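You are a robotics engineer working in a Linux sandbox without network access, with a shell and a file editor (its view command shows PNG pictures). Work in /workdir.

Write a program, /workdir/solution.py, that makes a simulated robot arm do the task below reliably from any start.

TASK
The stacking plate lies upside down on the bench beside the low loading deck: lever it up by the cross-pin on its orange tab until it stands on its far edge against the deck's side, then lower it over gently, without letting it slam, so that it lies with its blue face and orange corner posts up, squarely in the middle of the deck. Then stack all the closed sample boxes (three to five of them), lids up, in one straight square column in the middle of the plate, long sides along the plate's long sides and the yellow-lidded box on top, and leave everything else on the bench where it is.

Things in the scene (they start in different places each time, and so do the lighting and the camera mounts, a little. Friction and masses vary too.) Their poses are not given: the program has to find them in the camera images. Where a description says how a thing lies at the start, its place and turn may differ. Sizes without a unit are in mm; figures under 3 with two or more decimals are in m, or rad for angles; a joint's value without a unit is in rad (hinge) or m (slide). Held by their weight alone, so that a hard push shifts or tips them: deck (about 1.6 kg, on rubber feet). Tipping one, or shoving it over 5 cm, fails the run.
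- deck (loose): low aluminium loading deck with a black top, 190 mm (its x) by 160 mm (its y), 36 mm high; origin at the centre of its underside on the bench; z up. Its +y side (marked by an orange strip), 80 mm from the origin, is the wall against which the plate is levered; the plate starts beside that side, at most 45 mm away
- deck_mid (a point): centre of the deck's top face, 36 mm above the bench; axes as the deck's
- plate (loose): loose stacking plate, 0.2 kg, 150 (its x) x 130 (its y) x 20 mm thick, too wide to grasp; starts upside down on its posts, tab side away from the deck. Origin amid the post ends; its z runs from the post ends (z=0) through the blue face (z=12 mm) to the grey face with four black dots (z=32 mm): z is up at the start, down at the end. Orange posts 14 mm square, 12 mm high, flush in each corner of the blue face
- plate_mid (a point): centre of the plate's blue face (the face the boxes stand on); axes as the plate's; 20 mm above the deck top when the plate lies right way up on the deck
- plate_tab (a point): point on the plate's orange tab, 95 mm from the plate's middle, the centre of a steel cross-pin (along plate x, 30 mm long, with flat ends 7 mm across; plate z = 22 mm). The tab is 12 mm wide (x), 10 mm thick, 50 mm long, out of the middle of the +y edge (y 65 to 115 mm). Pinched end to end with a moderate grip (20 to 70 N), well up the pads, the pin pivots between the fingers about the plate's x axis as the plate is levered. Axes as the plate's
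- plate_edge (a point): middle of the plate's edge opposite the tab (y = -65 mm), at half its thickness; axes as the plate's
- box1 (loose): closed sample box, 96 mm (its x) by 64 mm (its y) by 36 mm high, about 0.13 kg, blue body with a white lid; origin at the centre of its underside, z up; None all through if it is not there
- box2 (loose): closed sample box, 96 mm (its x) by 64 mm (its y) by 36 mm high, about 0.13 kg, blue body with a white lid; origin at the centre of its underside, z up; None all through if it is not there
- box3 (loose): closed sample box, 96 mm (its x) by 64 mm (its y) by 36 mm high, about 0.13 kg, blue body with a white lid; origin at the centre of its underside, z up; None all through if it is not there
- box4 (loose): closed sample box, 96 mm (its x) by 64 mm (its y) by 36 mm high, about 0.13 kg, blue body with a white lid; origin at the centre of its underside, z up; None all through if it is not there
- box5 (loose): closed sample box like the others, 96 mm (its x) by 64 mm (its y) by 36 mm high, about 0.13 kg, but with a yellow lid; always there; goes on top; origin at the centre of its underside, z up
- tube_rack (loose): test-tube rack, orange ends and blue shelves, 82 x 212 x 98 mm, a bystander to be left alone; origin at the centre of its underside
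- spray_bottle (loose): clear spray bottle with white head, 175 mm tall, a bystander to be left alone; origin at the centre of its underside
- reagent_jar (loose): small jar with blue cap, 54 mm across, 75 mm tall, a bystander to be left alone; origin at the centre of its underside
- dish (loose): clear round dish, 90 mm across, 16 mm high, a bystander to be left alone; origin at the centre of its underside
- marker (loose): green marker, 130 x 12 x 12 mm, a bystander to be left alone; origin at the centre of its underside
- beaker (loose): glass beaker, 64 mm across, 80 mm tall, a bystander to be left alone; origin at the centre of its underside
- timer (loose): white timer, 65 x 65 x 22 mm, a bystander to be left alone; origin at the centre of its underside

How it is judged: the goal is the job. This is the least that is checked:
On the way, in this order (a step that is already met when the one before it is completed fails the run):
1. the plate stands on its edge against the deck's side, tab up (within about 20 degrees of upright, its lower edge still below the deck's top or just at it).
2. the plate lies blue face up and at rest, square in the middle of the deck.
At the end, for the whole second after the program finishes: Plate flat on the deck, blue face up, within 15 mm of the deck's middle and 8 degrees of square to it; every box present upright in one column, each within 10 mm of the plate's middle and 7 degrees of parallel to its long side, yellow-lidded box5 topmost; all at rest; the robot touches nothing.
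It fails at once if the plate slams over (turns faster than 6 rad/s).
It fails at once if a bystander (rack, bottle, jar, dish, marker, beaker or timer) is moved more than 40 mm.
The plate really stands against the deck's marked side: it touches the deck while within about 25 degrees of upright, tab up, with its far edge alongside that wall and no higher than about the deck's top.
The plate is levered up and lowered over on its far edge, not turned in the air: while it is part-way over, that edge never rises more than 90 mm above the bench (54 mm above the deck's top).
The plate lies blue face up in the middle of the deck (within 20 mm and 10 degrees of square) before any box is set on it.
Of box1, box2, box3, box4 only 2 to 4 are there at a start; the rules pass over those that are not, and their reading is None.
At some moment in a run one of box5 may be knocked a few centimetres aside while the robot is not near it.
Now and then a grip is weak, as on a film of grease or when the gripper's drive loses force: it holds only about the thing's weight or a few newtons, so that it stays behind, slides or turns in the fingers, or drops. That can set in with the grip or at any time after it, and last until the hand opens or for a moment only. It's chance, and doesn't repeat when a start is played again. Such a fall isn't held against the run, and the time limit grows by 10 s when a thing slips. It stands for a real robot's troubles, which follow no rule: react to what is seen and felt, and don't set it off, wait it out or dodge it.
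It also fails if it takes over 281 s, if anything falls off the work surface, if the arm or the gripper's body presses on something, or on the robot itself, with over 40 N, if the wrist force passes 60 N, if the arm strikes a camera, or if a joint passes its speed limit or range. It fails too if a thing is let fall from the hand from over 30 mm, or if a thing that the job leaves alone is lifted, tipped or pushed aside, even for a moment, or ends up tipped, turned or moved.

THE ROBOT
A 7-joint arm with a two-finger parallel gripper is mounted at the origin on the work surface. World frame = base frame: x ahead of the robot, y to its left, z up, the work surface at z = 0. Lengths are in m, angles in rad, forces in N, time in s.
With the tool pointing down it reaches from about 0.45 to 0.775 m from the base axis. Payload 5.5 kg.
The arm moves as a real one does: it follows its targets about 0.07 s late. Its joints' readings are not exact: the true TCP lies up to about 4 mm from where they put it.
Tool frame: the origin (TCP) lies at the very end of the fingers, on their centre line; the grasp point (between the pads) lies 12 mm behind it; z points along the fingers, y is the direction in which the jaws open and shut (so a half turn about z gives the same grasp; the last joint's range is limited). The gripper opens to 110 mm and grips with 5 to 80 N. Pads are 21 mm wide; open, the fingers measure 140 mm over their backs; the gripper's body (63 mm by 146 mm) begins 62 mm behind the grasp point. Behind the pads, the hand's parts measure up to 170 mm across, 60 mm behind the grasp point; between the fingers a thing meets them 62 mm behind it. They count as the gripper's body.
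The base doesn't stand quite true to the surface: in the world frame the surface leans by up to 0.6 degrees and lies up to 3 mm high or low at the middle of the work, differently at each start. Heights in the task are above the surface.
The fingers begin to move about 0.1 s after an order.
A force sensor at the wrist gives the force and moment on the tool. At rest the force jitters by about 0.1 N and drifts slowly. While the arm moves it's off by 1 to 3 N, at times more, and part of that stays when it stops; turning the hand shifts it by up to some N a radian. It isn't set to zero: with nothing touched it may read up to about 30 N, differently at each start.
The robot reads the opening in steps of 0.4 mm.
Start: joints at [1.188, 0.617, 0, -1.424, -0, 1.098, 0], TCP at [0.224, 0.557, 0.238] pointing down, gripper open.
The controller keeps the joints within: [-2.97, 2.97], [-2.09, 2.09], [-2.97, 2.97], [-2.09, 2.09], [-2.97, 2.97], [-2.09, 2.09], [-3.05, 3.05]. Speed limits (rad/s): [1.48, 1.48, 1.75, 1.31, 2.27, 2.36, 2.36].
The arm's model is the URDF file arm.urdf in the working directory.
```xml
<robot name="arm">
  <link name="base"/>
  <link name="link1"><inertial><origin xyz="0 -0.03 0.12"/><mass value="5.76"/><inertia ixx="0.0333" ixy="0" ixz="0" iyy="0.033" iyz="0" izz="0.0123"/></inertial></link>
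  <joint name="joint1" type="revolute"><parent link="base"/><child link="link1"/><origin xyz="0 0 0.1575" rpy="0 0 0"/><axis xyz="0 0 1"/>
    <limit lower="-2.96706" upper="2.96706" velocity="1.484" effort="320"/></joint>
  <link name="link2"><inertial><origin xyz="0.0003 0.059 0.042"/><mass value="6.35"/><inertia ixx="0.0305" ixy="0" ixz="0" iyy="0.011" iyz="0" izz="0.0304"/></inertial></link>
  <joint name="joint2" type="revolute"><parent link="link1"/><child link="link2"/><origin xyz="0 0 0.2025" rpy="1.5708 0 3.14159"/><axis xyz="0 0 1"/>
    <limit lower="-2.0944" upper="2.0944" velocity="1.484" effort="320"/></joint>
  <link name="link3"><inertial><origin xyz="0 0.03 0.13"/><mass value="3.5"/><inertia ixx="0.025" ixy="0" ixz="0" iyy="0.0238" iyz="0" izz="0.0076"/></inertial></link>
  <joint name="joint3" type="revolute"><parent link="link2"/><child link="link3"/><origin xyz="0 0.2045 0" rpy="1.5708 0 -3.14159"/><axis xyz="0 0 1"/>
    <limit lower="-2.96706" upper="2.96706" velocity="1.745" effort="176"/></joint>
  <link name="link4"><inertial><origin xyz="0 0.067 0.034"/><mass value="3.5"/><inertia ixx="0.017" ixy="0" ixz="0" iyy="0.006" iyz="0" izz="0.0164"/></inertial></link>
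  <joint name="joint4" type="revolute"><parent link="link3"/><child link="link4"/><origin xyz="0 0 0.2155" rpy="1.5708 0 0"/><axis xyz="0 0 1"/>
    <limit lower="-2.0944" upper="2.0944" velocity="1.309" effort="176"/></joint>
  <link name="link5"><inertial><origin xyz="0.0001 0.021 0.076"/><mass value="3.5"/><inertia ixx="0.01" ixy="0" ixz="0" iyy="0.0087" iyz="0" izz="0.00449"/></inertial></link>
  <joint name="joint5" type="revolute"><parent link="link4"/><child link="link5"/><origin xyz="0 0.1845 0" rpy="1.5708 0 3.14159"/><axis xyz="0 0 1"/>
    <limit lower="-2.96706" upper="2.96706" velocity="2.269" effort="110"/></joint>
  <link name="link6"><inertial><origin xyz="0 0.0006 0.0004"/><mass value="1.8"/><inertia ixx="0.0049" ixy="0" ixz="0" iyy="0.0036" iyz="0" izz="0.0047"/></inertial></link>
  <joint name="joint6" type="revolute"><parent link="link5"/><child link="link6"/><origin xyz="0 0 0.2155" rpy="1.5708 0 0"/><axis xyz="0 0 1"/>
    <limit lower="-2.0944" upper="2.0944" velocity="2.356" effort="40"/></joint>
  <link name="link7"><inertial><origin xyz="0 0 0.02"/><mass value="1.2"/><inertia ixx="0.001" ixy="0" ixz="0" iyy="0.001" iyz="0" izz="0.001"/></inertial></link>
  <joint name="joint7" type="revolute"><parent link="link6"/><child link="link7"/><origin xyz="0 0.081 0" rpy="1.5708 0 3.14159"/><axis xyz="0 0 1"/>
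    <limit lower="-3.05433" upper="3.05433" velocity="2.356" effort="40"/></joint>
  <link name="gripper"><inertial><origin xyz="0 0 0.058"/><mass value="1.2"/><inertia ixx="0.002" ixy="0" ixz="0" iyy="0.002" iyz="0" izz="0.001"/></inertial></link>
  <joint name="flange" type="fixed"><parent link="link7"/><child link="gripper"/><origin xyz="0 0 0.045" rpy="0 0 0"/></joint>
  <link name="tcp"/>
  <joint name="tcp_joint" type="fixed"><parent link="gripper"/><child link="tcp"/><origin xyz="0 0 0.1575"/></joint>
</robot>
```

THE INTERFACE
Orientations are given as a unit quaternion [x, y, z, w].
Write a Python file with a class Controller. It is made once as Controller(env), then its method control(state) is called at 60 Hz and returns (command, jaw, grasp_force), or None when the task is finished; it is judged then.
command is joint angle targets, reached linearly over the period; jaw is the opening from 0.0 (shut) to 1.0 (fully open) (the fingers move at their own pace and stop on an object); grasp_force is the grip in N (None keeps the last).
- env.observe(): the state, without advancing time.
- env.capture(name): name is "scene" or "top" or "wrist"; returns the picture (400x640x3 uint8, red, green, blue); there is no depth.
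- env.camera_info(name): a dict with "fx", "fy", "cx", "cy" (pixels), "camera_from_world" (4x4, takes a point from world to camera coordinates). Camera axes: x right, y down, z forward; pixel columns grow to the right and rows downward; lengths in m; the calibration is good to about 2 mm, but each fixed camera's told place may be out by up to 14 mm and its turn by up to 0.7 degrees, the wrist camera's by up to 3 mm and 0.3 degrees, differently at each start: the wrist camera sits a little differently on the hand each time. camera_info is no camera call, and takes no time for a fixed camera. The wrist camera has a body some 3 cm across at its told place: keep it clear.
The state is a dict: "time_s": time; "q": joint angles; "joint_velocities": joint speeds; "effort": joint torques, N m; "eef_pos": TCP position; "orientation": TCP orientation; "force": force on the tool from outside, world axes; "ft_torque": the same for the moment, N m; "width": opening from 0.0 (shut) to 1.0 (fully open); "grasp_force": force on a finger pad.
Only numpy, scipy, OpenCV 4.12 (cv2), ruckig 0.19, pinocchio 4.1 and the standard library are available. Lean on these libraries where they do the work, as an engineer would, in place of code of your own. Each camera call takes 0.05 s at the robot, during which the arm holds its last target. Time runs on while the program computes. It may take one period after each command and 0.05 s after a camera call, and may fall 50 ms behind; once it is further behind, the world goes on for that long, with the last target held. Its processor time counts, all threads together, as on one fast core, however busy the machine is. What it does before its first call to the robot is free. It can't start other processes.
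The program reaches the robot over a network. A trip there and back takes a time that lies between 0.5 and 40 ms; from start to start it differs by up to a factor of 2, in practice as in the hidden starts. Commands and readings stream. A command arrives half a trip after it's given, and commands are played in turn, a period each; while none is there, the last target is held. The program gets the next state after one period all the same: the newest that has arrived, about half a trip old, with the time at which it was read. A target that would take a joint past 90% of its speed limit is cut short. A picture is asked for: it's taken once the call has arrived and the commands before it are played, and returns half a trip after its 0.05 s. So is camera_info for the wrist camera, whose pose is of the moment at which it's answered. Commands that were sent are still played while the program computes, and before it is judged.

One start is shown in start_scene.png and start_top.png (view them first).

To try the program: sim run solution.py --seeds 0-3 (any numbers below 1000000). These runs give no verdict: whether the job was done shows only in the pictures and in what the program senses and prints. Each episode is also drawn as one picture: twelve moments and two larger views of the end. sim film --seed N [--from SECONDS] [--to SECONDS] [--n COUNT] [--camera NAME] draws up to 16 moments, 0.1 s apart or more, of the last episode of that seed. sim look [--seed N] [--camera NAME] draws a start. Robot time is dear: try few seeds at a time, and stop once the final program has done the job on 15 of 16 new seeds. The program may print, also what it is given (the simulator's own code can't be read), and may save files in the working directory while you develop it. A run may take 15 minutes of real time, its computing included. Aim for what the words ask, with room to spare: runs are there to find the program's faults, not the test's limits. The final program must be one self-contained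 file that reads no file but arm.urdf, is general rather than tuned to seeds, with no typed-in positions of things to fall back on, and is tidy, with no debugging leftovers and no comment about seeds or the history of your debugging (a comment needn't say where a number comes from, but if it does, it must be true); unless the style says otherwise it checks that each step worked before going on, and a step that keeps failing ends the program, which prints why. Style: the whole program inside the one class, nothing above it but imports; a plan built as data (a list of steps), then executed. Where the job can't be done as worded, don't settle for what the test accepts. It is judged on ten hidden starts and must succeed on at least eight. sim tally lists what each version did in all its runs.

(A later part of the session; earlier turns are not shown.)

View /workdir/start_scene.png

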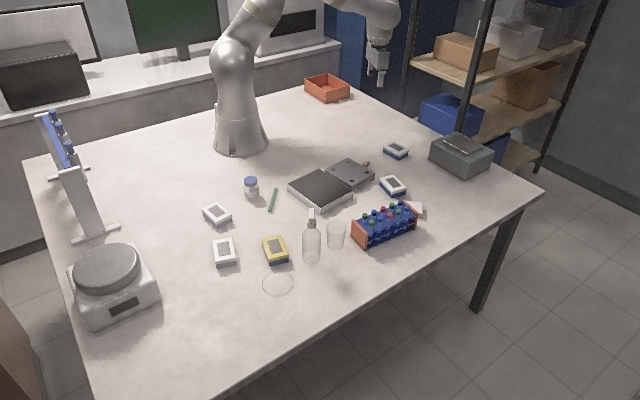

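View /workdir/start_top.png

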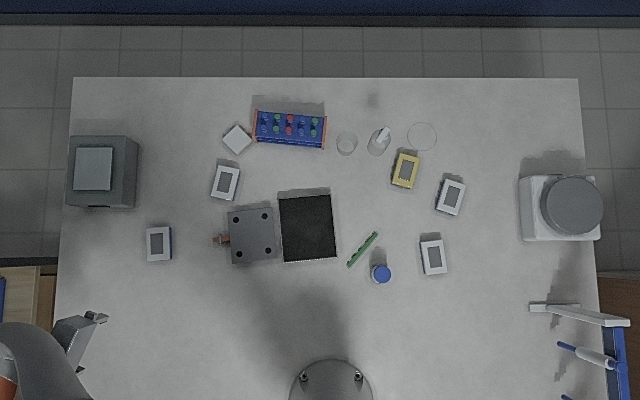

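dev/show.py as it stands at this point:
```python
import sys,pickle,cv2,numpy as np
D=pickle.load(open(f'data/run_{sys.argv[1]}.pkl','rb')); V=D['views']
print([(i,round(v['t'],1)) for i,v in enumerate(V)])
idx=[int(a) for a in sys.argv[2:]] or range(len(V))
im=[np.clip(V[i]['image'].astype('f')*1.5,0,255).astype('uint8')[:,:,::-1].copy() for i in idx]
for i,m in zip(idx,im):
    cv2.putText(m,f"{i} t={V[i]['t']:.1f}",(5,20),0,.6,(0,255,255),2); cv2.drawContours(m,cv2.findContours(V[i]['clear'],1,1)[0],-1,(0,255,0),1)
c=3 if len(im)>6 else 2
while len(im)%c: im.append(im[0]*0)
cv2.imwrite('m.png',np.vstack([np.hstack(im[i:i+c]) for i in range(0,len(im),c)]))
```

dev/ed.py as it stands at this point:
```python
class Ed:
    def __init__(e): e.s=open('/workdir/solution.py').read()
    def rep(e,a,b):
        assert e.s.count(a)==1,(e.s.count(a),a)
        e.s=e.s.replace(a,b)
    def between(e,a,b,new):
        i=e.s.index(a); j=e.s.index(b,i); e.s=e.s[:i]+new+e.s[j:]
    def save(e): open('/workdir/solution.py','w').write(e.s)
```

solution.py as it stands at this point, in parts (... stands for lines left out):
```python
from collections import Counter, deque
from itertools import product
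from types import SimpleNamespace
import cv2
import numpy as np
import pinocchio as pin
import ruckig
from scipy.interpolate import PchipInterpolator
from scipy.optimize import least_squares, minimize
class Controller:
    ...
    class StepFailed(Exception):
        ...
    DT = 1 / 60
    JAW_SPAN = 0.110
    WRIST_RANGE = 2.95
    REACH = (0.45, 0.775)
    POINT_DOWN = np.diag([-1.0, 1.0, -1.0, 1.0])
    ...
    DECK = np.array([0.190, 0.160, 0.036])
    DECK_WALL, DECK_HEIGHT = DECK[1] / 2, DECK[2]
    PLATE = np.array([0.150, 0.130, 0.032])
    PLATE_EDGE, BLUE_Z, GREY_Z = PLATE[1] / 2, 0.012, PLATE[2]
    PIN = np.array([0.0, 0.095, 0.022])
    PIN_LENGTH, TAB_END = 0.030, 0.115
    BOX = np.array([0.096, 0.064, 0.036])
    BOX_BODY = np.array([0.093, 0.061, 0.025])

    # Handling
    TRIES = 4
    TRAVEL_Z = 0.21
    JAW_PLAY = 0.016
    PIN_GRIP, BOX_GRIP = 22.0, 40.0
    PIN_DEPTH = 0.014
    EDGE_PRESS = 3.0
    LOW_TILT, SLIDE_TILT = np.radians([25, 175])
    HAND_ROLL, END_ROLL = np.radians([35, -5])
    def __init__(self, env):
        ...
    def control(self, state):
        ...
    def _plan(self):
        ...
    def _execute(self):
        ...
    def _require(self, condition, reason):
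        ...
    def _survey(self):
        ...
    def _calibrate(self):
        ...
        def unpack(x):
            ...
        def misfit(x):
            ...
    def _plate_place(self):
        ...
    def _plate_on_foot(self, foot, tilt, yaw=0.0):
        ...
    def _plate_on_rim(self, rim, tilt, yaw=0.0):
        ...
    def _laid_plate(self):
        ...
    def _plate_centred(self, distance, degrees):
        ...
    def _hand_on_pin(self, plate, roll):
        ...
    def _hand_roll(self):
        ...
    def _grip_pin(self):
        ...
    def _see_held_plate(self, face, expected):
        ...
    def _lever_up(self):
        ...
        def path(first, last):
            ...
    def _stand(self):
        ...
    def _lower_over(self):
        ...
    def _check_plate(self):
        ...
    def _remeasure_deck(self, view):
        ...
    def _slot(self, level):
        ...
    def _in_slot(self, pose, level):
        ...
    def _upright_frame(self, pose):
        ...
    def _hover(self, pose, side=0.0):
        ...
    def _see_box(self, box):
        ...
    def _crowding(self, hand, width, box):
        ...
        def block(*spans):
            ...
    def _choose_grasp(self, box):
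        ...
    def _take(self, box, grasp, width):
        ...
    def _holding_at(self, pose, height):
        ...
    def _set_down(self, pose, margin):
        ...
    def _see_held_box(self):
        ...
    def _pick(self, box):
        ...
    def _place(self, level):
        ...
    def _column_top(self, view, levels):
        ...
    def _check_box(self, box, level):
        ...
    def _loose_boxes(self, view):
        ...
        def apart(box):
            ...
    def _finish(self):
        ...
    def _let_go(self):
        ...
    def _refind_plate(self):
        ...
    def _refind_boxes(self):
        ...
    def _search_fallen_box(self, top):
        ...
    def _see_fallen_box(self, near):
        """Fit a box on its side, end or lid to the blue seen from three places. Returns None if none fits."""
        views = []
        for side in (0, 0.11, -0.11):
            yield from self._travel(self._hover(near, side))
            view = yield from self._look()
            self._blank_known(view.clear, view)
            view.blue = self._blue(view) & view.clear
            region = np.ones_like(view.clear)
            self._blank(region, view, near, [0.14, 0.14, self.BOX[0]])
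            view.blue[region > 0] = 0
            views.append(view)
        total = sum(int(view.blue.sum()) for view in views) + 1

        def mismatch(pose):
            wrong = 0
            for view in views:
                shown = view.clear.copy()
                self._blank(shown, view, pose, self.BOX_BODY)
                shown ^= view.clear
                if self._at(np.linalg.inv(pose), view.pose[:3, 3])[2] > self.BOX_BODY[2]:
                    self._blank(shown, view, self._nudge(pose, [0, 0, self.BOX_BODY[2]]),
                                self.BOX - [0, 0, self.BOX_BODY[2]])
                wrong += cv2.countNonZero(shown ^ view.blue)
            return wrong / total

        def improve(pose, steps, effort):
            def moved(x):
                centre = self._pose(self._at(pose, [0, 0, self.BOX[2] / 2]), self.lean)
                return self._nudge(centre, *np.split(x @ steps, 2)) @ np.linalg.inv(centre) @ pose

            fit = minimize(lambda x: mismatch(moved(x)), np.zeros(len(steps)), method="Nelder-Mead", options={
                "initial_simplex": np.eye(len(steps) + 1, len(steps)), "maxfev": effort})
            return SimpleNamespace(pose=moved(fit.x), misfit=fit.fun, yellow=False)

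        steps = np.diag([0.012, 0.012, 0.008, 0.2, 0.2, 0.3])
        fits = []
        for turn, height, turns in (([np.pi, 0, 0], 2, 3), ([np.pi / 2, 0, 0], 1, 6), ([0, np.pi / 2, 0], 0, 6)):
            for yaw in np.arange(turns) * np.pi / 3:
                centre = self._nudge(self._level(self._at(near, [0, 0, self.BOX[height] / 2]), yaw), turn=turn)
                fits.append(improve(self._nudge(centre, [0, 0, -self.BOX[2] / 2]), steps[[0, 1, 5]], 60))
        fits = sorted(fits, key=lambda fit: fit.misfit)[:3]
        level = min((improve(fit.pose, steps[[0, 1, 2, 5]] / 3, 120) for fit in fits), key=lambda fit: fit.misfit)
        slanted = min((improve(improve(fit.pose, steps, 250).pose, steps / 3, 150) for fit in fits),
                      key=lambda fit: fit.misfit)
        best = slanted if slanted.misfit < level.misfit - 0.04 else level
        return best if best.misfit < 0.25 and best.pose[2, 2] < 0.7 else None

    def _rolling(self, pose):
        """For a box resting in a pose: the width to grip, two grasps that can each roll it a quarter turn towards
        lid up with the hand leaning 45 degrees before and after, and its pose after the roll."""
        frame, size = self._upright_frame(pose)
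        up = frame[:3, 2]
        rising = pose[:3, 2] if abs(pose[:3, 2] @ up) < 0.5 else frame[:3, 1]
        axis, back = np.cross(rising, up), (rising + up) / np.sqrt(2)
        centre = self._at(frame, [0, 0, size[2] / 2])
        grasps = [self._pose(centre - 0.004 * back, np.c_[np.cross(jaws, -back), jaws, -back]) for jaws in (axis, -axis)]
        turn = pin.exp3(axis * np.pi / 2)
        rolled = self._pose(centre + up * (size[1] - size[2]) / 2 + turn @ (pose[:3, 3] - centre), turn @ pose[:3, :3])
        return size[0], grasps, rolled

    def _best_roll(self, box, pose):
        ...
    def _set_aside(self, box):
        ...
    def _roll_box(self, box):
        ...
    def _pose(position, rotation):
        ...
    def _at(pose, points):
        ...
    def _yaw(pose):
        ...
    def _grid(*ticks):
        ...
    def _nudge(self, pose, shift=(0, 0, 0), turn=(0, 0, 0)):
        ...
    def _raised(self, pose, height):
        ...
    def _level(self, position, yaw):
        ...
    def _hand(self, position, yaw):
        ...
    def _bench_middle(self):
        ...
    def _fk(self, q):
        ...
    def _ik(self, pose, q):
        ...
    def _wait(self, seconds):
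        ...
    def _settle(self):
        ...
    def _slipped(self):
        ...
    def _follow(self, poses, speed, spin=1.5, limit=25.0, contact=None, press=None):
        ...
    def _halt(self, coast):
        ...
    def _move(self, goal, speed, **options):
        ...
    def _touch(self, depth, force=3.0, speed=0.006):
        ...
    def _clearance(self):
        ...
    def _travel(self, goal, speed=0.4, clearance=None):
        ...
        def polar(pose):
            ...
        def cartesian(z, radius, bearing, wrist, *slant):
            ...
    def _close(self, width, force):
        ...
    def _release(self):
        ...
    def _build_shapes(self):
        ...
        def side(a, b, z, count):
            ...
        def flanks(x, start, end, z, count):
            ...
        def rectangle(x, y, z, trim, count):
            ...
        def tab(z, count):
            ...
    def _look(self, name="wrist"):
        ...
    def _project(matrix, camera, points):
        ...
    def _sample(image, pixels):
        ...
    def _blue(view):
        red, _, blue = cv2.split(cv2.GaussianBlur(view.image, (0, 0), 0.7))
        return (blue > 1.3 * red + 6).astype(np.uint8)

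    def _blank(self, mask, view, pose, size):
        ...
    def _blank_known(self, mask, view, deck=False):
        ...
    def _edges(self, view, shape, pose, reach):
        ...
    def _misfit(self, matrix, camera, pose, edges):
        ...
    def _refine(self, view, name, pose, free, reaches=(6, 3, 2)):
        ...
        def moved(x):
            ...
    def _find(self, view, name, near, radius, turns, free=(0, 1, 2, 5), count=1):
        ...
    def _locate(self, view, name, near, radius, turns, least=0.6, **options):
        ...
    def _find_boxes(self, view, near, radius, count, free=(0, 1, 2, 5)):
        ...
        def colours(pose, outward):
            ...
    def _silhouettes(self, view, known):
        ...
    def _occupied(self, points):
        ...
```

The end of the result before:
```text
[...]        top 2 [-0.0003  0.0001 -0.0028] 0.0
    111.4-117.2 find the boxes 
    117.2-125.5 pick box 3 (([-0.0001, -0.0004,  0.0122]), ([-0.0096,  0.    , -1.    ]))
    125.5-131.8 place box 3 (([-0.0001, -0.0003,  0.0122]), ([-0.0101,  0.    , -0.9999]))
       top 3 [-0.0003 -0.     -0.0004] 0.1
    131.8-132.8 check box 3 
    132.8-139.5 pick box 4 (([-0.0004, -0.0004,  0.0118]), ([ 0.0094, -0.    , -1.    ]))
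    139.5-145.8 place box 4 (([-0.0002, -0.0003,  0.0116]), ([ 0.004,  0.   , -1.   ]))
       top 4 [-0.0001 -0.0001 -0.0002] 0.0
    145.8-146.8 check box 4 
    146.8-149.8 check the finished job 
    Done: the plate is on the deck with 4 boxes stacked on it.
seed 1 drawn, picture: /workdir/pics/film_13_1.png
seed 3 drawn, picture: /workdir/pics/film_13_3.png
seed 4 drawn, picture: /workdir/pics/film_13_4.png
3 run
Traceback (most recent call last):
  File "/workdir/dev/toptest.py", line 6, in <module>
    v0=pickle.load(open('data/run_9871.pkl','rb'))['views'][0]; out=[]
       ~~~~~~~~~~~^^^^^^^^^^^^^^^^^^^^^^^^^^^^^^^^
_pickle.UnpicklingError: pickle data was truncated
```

```bash
cd /workdir; python dev/show.py 8698 0 >/dev/null; python - <<'EOF'
import sys,pickle,cv2,numpy as np
from types import SimpleNamespace as N
from solution import Controller as C
c=C.__new__(C); out=[]
for tag,a,b in(('8698',124,131),('1578',77,83.7),('3492',64,69),('8698',85,91.7)):
    V=[v for v in pickle.load(open(f'data/run_{tag}.pkl','rb'))['views'] if a<v['t']<b and v['pose'][2,3]<.6][-3:]
    row=[]
    for v in V:
        v=N(**v); v.image=v.image.astype('f')/.8; im=(v.image*1.2).clip(0,255).astype('uint8')
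        cv2.drawContours(im,cv2.findContours(c._blue(v),1,1)[0],-1,(255,0,0),1); row.append(im)
    out.append(np.hstack(row))
cv2.imwrite('m.png',np.vstack(out)[:,:,::-1])
EOF
```

View /workdir/m.png

```text
Traceback (most recent call last):
  File "<stdin>", line 12, in <module>
ValueError: all the input array dimensions except for the concatenation axis must match exactly, but along dimension 1, the array at index 0 has size 1280 and the array at index 1 has size 1920
```

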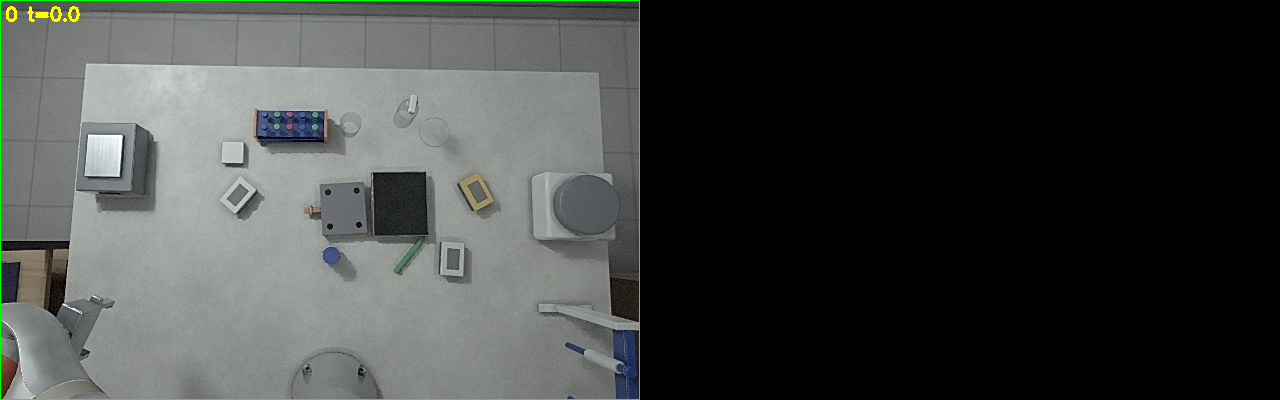

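```bash
cd /workdir; cat > dev/fallen.py <<'EOF'
import sys,pickle,cv2,numpy as np
from types import SimpleNamespace as N
sys.path.insert(0,'.')
from solution import Controller as C
c=C.__new__(C); c.lean=np.eye(3)
def sets():
  for tag,b in(('8698',131.2),('1578',83.7),('3492',69),('8698',91.7)):
    V=[N(**v) for v in pickle.load(open(f'data/run_{tag}.pkl','rb'))['views'] if v['t']<b and v['pose'][2,3]<.6][-3:]
    for v in V: v.image=v.image.astype('f')/.8
    yield V
if __name__=='__main__':
  out=[]; pickle.dump(list(sets()),open('data/fallen.pkl','wb'))
  for V in sets():
    row=[]
    for v in V:
        im=(v.image*1.2).clip(0,255).astype('uint8')
        cv2.drawContours(im,cv2.findContours(c._blue(v),1,1)[0],-1,(255,0,0),1); row.append(im)
    out.append(np.hstack(row))
  cv2.imwrite('m.png',np.vstack(out)[:,:,::-1])
EOF
python dev/fallen.py
```

View /workdir/m.png

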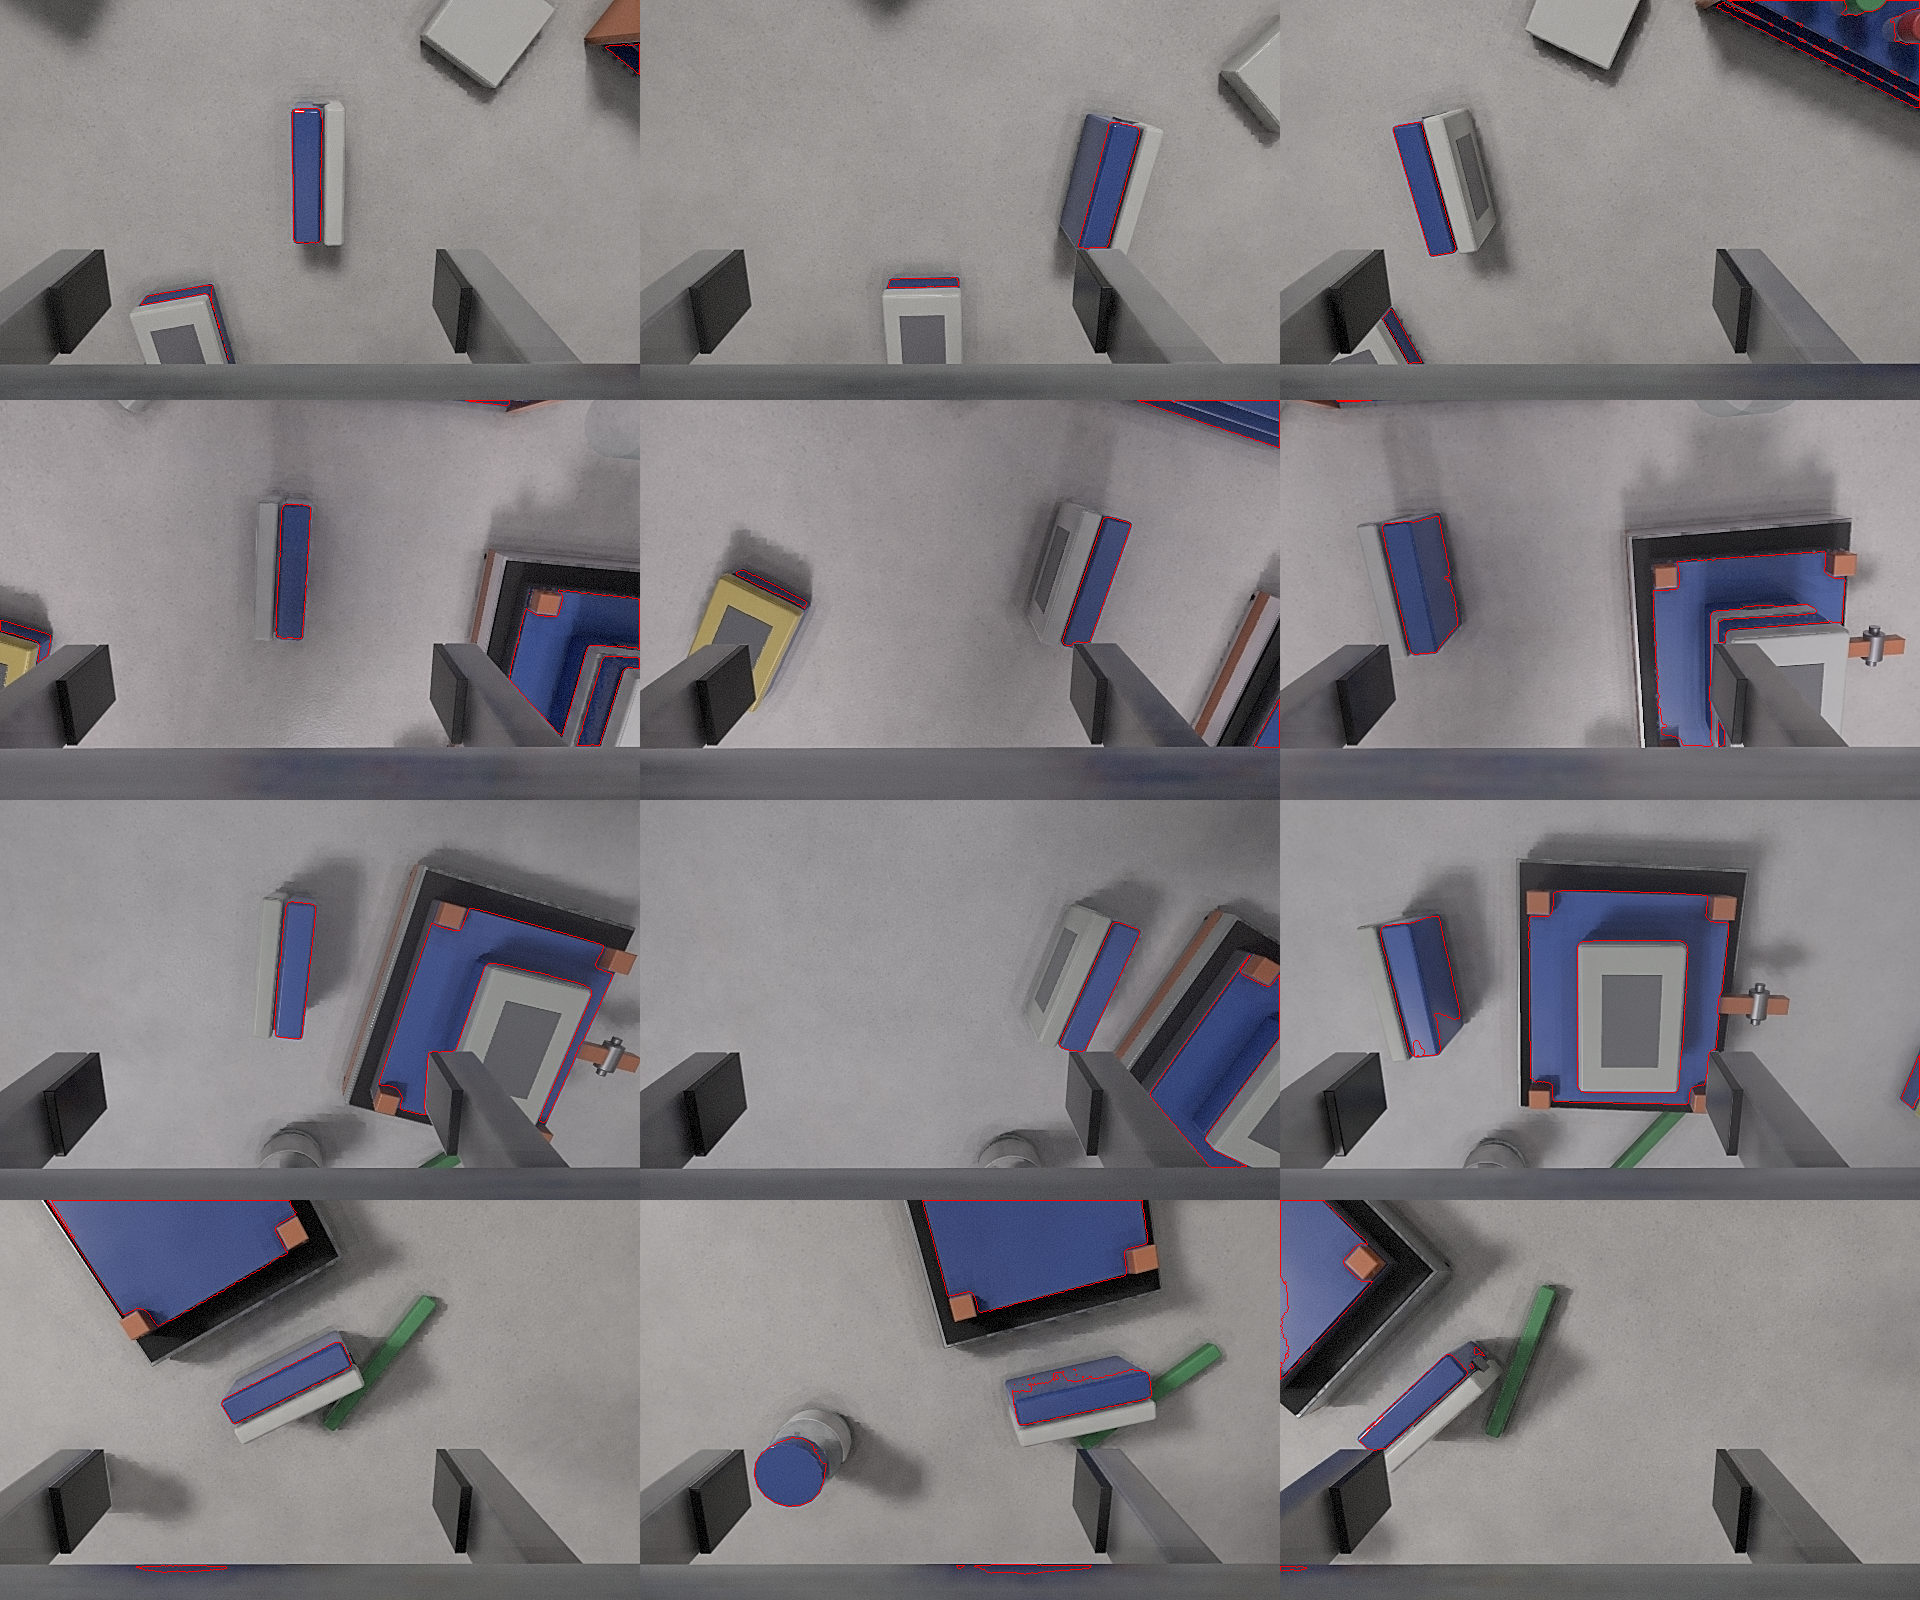

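```bash
cd /workdir; cat > dev/edit5.py <<'EOF'
from ed import Ed
e=Ed()
e.rep("np.array([0.093, 0.061, 0.025])","np.array([0.093, 0.061, 0.020])")
e.rep('''        red, _, blue = cv2.split(cv2.GaussianBlur(view.image, (0, 0), 0.7))
        return (blue > 1.3 * red + 6).astype(np.uint8)''','''        red, _, blue = cv2.split(cv2.GaussianBlur(view.image, (0, 0), 0.7))
        neutral = np.median(blue[::4, ::4] / (red[::4, ::4] + 1))
        return (blue > 1.13 * neutral * red + 6).astype(np.uint8)''')
e.rep('''        grasps = [self._pose(centre - 0.004 * back, np.c_[np.cross(jaws, -back), jaws, -back]) for jaws in (axis, -axis)]
''','''        grasps = [self._pose(centre - 0.004 * back, np.c_[np.cross(back, jaws), jaws, -back]) for jaws in (axis, -axis)]
''')
e.rep("        total = sum(int(view.blue.sum())",'''        return self._fit_fallen_box(views, near)

    def _fit_fallen_box(self, views, near):
        """Try a box resting on its lid, side and end against the views' blue. Returns None if none of them fits."""
        total = sum(int(view.blue.sum())''')
e.rep('"""Fit a box on its side, end or lid to the blue seen from three places. Returns None if none fits."""','"""Measure a fallen box by its blue body, seen from three places."""')
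e.rep("        best = slanted if","        self.dbg=(level,slanted)\n        best = slanted if")
e.save()
EOF
(cd dev; python edit5.py); cat > dev/ft.py <<'EOF'
import sys,pickle,cv2,numpy as np,time
sys.path.insert(0,'.')
from solution import Controller as C
np.set_printoptions(precision=3,suppress=True)
c=C.__new__(C)
nears=[[0.5359,0.3712,-0.0033],[0.6138,0.1607,0.0032],[0.4305,0.2128,0.0011],[0.3962,-0.1981,-0.0033]]
for body in ([.093,.061,.020],[.094,.062,.021],[.092,.060,.019]):
  c.BOX_BODY=np.array(body); out=[]; print(body)
  for V,n in zip(pickle.load(open('data/fallen.pkl','rb')),nears):
    c.lean=V[0].lean; near=c._level(n,0)
    for v in V:
        k=v.known; c.plate=k['plate']; c.deck=k['deck']; c.stacked=k['stacked']; c.boxes=[]
        c._blank_known(v.clear,v); v.blue=c._blue(v)&v.clear; r=np.ones_like(v.clear); c._blank(r,v,near,[.14,.14,.096]); v.blue[r>0]=0
    t=time.time(); b=c._fit_fallen_box(V,near)
    for f in c.dbg: print('  %.3f'%f.misfit,c._at(f.pose,[0,0,.018]),f.pose[2,:3],end='')
    print(' %.1fs'%(time.time()-t))
    row=[]
    for v in V:
        im=(v.image*1.2).clip(0,255).astype('uint8'); cv2.drawContours(im,cv2.findContours(v.blue,1,1)[0],-1,(255,0,0),1)
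        m=np.ones_like(v.clear); c._blank(m,v,(b or c.dbg[0]).pose,c.BOX); cv2.drawContours(im,cv2.findContours(1-m,1,1)[0],-1,(0,255,0),1); row.append(im[50:300,60:580])
    out.append(np.hstack(row))
  if body[2]==.02: cv2.imwrite('m.png',np.vstack(out)[:,:,::-1])
EOF
python dev/ft.py
```

View /workdir/m.png

```text
[0.093, 0.061, 0.02]
  0.071 [0.544 0.354 0.029] [0.005 1.    0.005]  0.053 [0.544 0.353 0.028] [-0.012  0.999  0.03 ] 3.9s
  0.073 [0.609 0.168 0.032] [ 0.009  1.    -0.005]  0.058 [0.607 0.169 0.032] [0.054 0.998 0.032] 4.0s
  0.068 [0.428 0.218 0.032] [ 0.01   1.    -0.003]  0.062 [0.427 0.218 0.031] [0.036 0.999 0.002] 3.9s
  0.086 [ 0.39  -0.193  0.024] [ 0.002  1.    -0.007]  0.064 [ 0.389 -0.192  0.021] [0.01  1.    0.017] 3.4s
[0.094, 0.062, 0.021]
  0.075 [0.543 0.354 0.027] [0.005 1.    0.005]  0.039 [0.544 0.353 0.027] [-0.003  0.998  0.06 ] 4.2s
  0.079 [0.609 0.168 0.03 ] [ 0.009  1.    -0.005]  0.050 [0.608 0.169 0.03 ] [0.05  0.998 0.045] 4.2s
  0.074 [0.428 0.218 0.03 ] [ 0.01   1.    -0.003]  0.053 [0.427 0.219 0.03 ] [0.058 0.997 0.047] 4.1s
  0.109 [ 0.39  -0.193  0.02 ] [ 0.002  1.    -0.007]  0.070 [ 0.389 -0.192  0.019] [-0.016  0.999  0.04 ] 3.7s
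[0.092, 0.06, 0.019]
  0.078 [0.544 0.354 0.029] [0.005 1.    0.005]  0.070 [0.544 0.354 0.03 ] [-0.003  1.     0.012] 3.4s
  0.072 [0.609 0.169 0.033] [ 0.009  1.    -0.005]  0.062 [0.608 0.169 0.033] [ 0.061  0.998 -0.009] 3.8s
  0.081 [0.428 0.219 0.033] [ 0.01   1.    -0.003]  0.064 [0.428 0.219 0.033] [ 0.026  0.999 -0.031] 3.6s
  0.071 [ 0.39  -0.193  0.025] [ 0.002  1.    -0.007]  0.063 [ 0.389 -0.193  0.023] [0.004 1.    0.002] 3.5s
```

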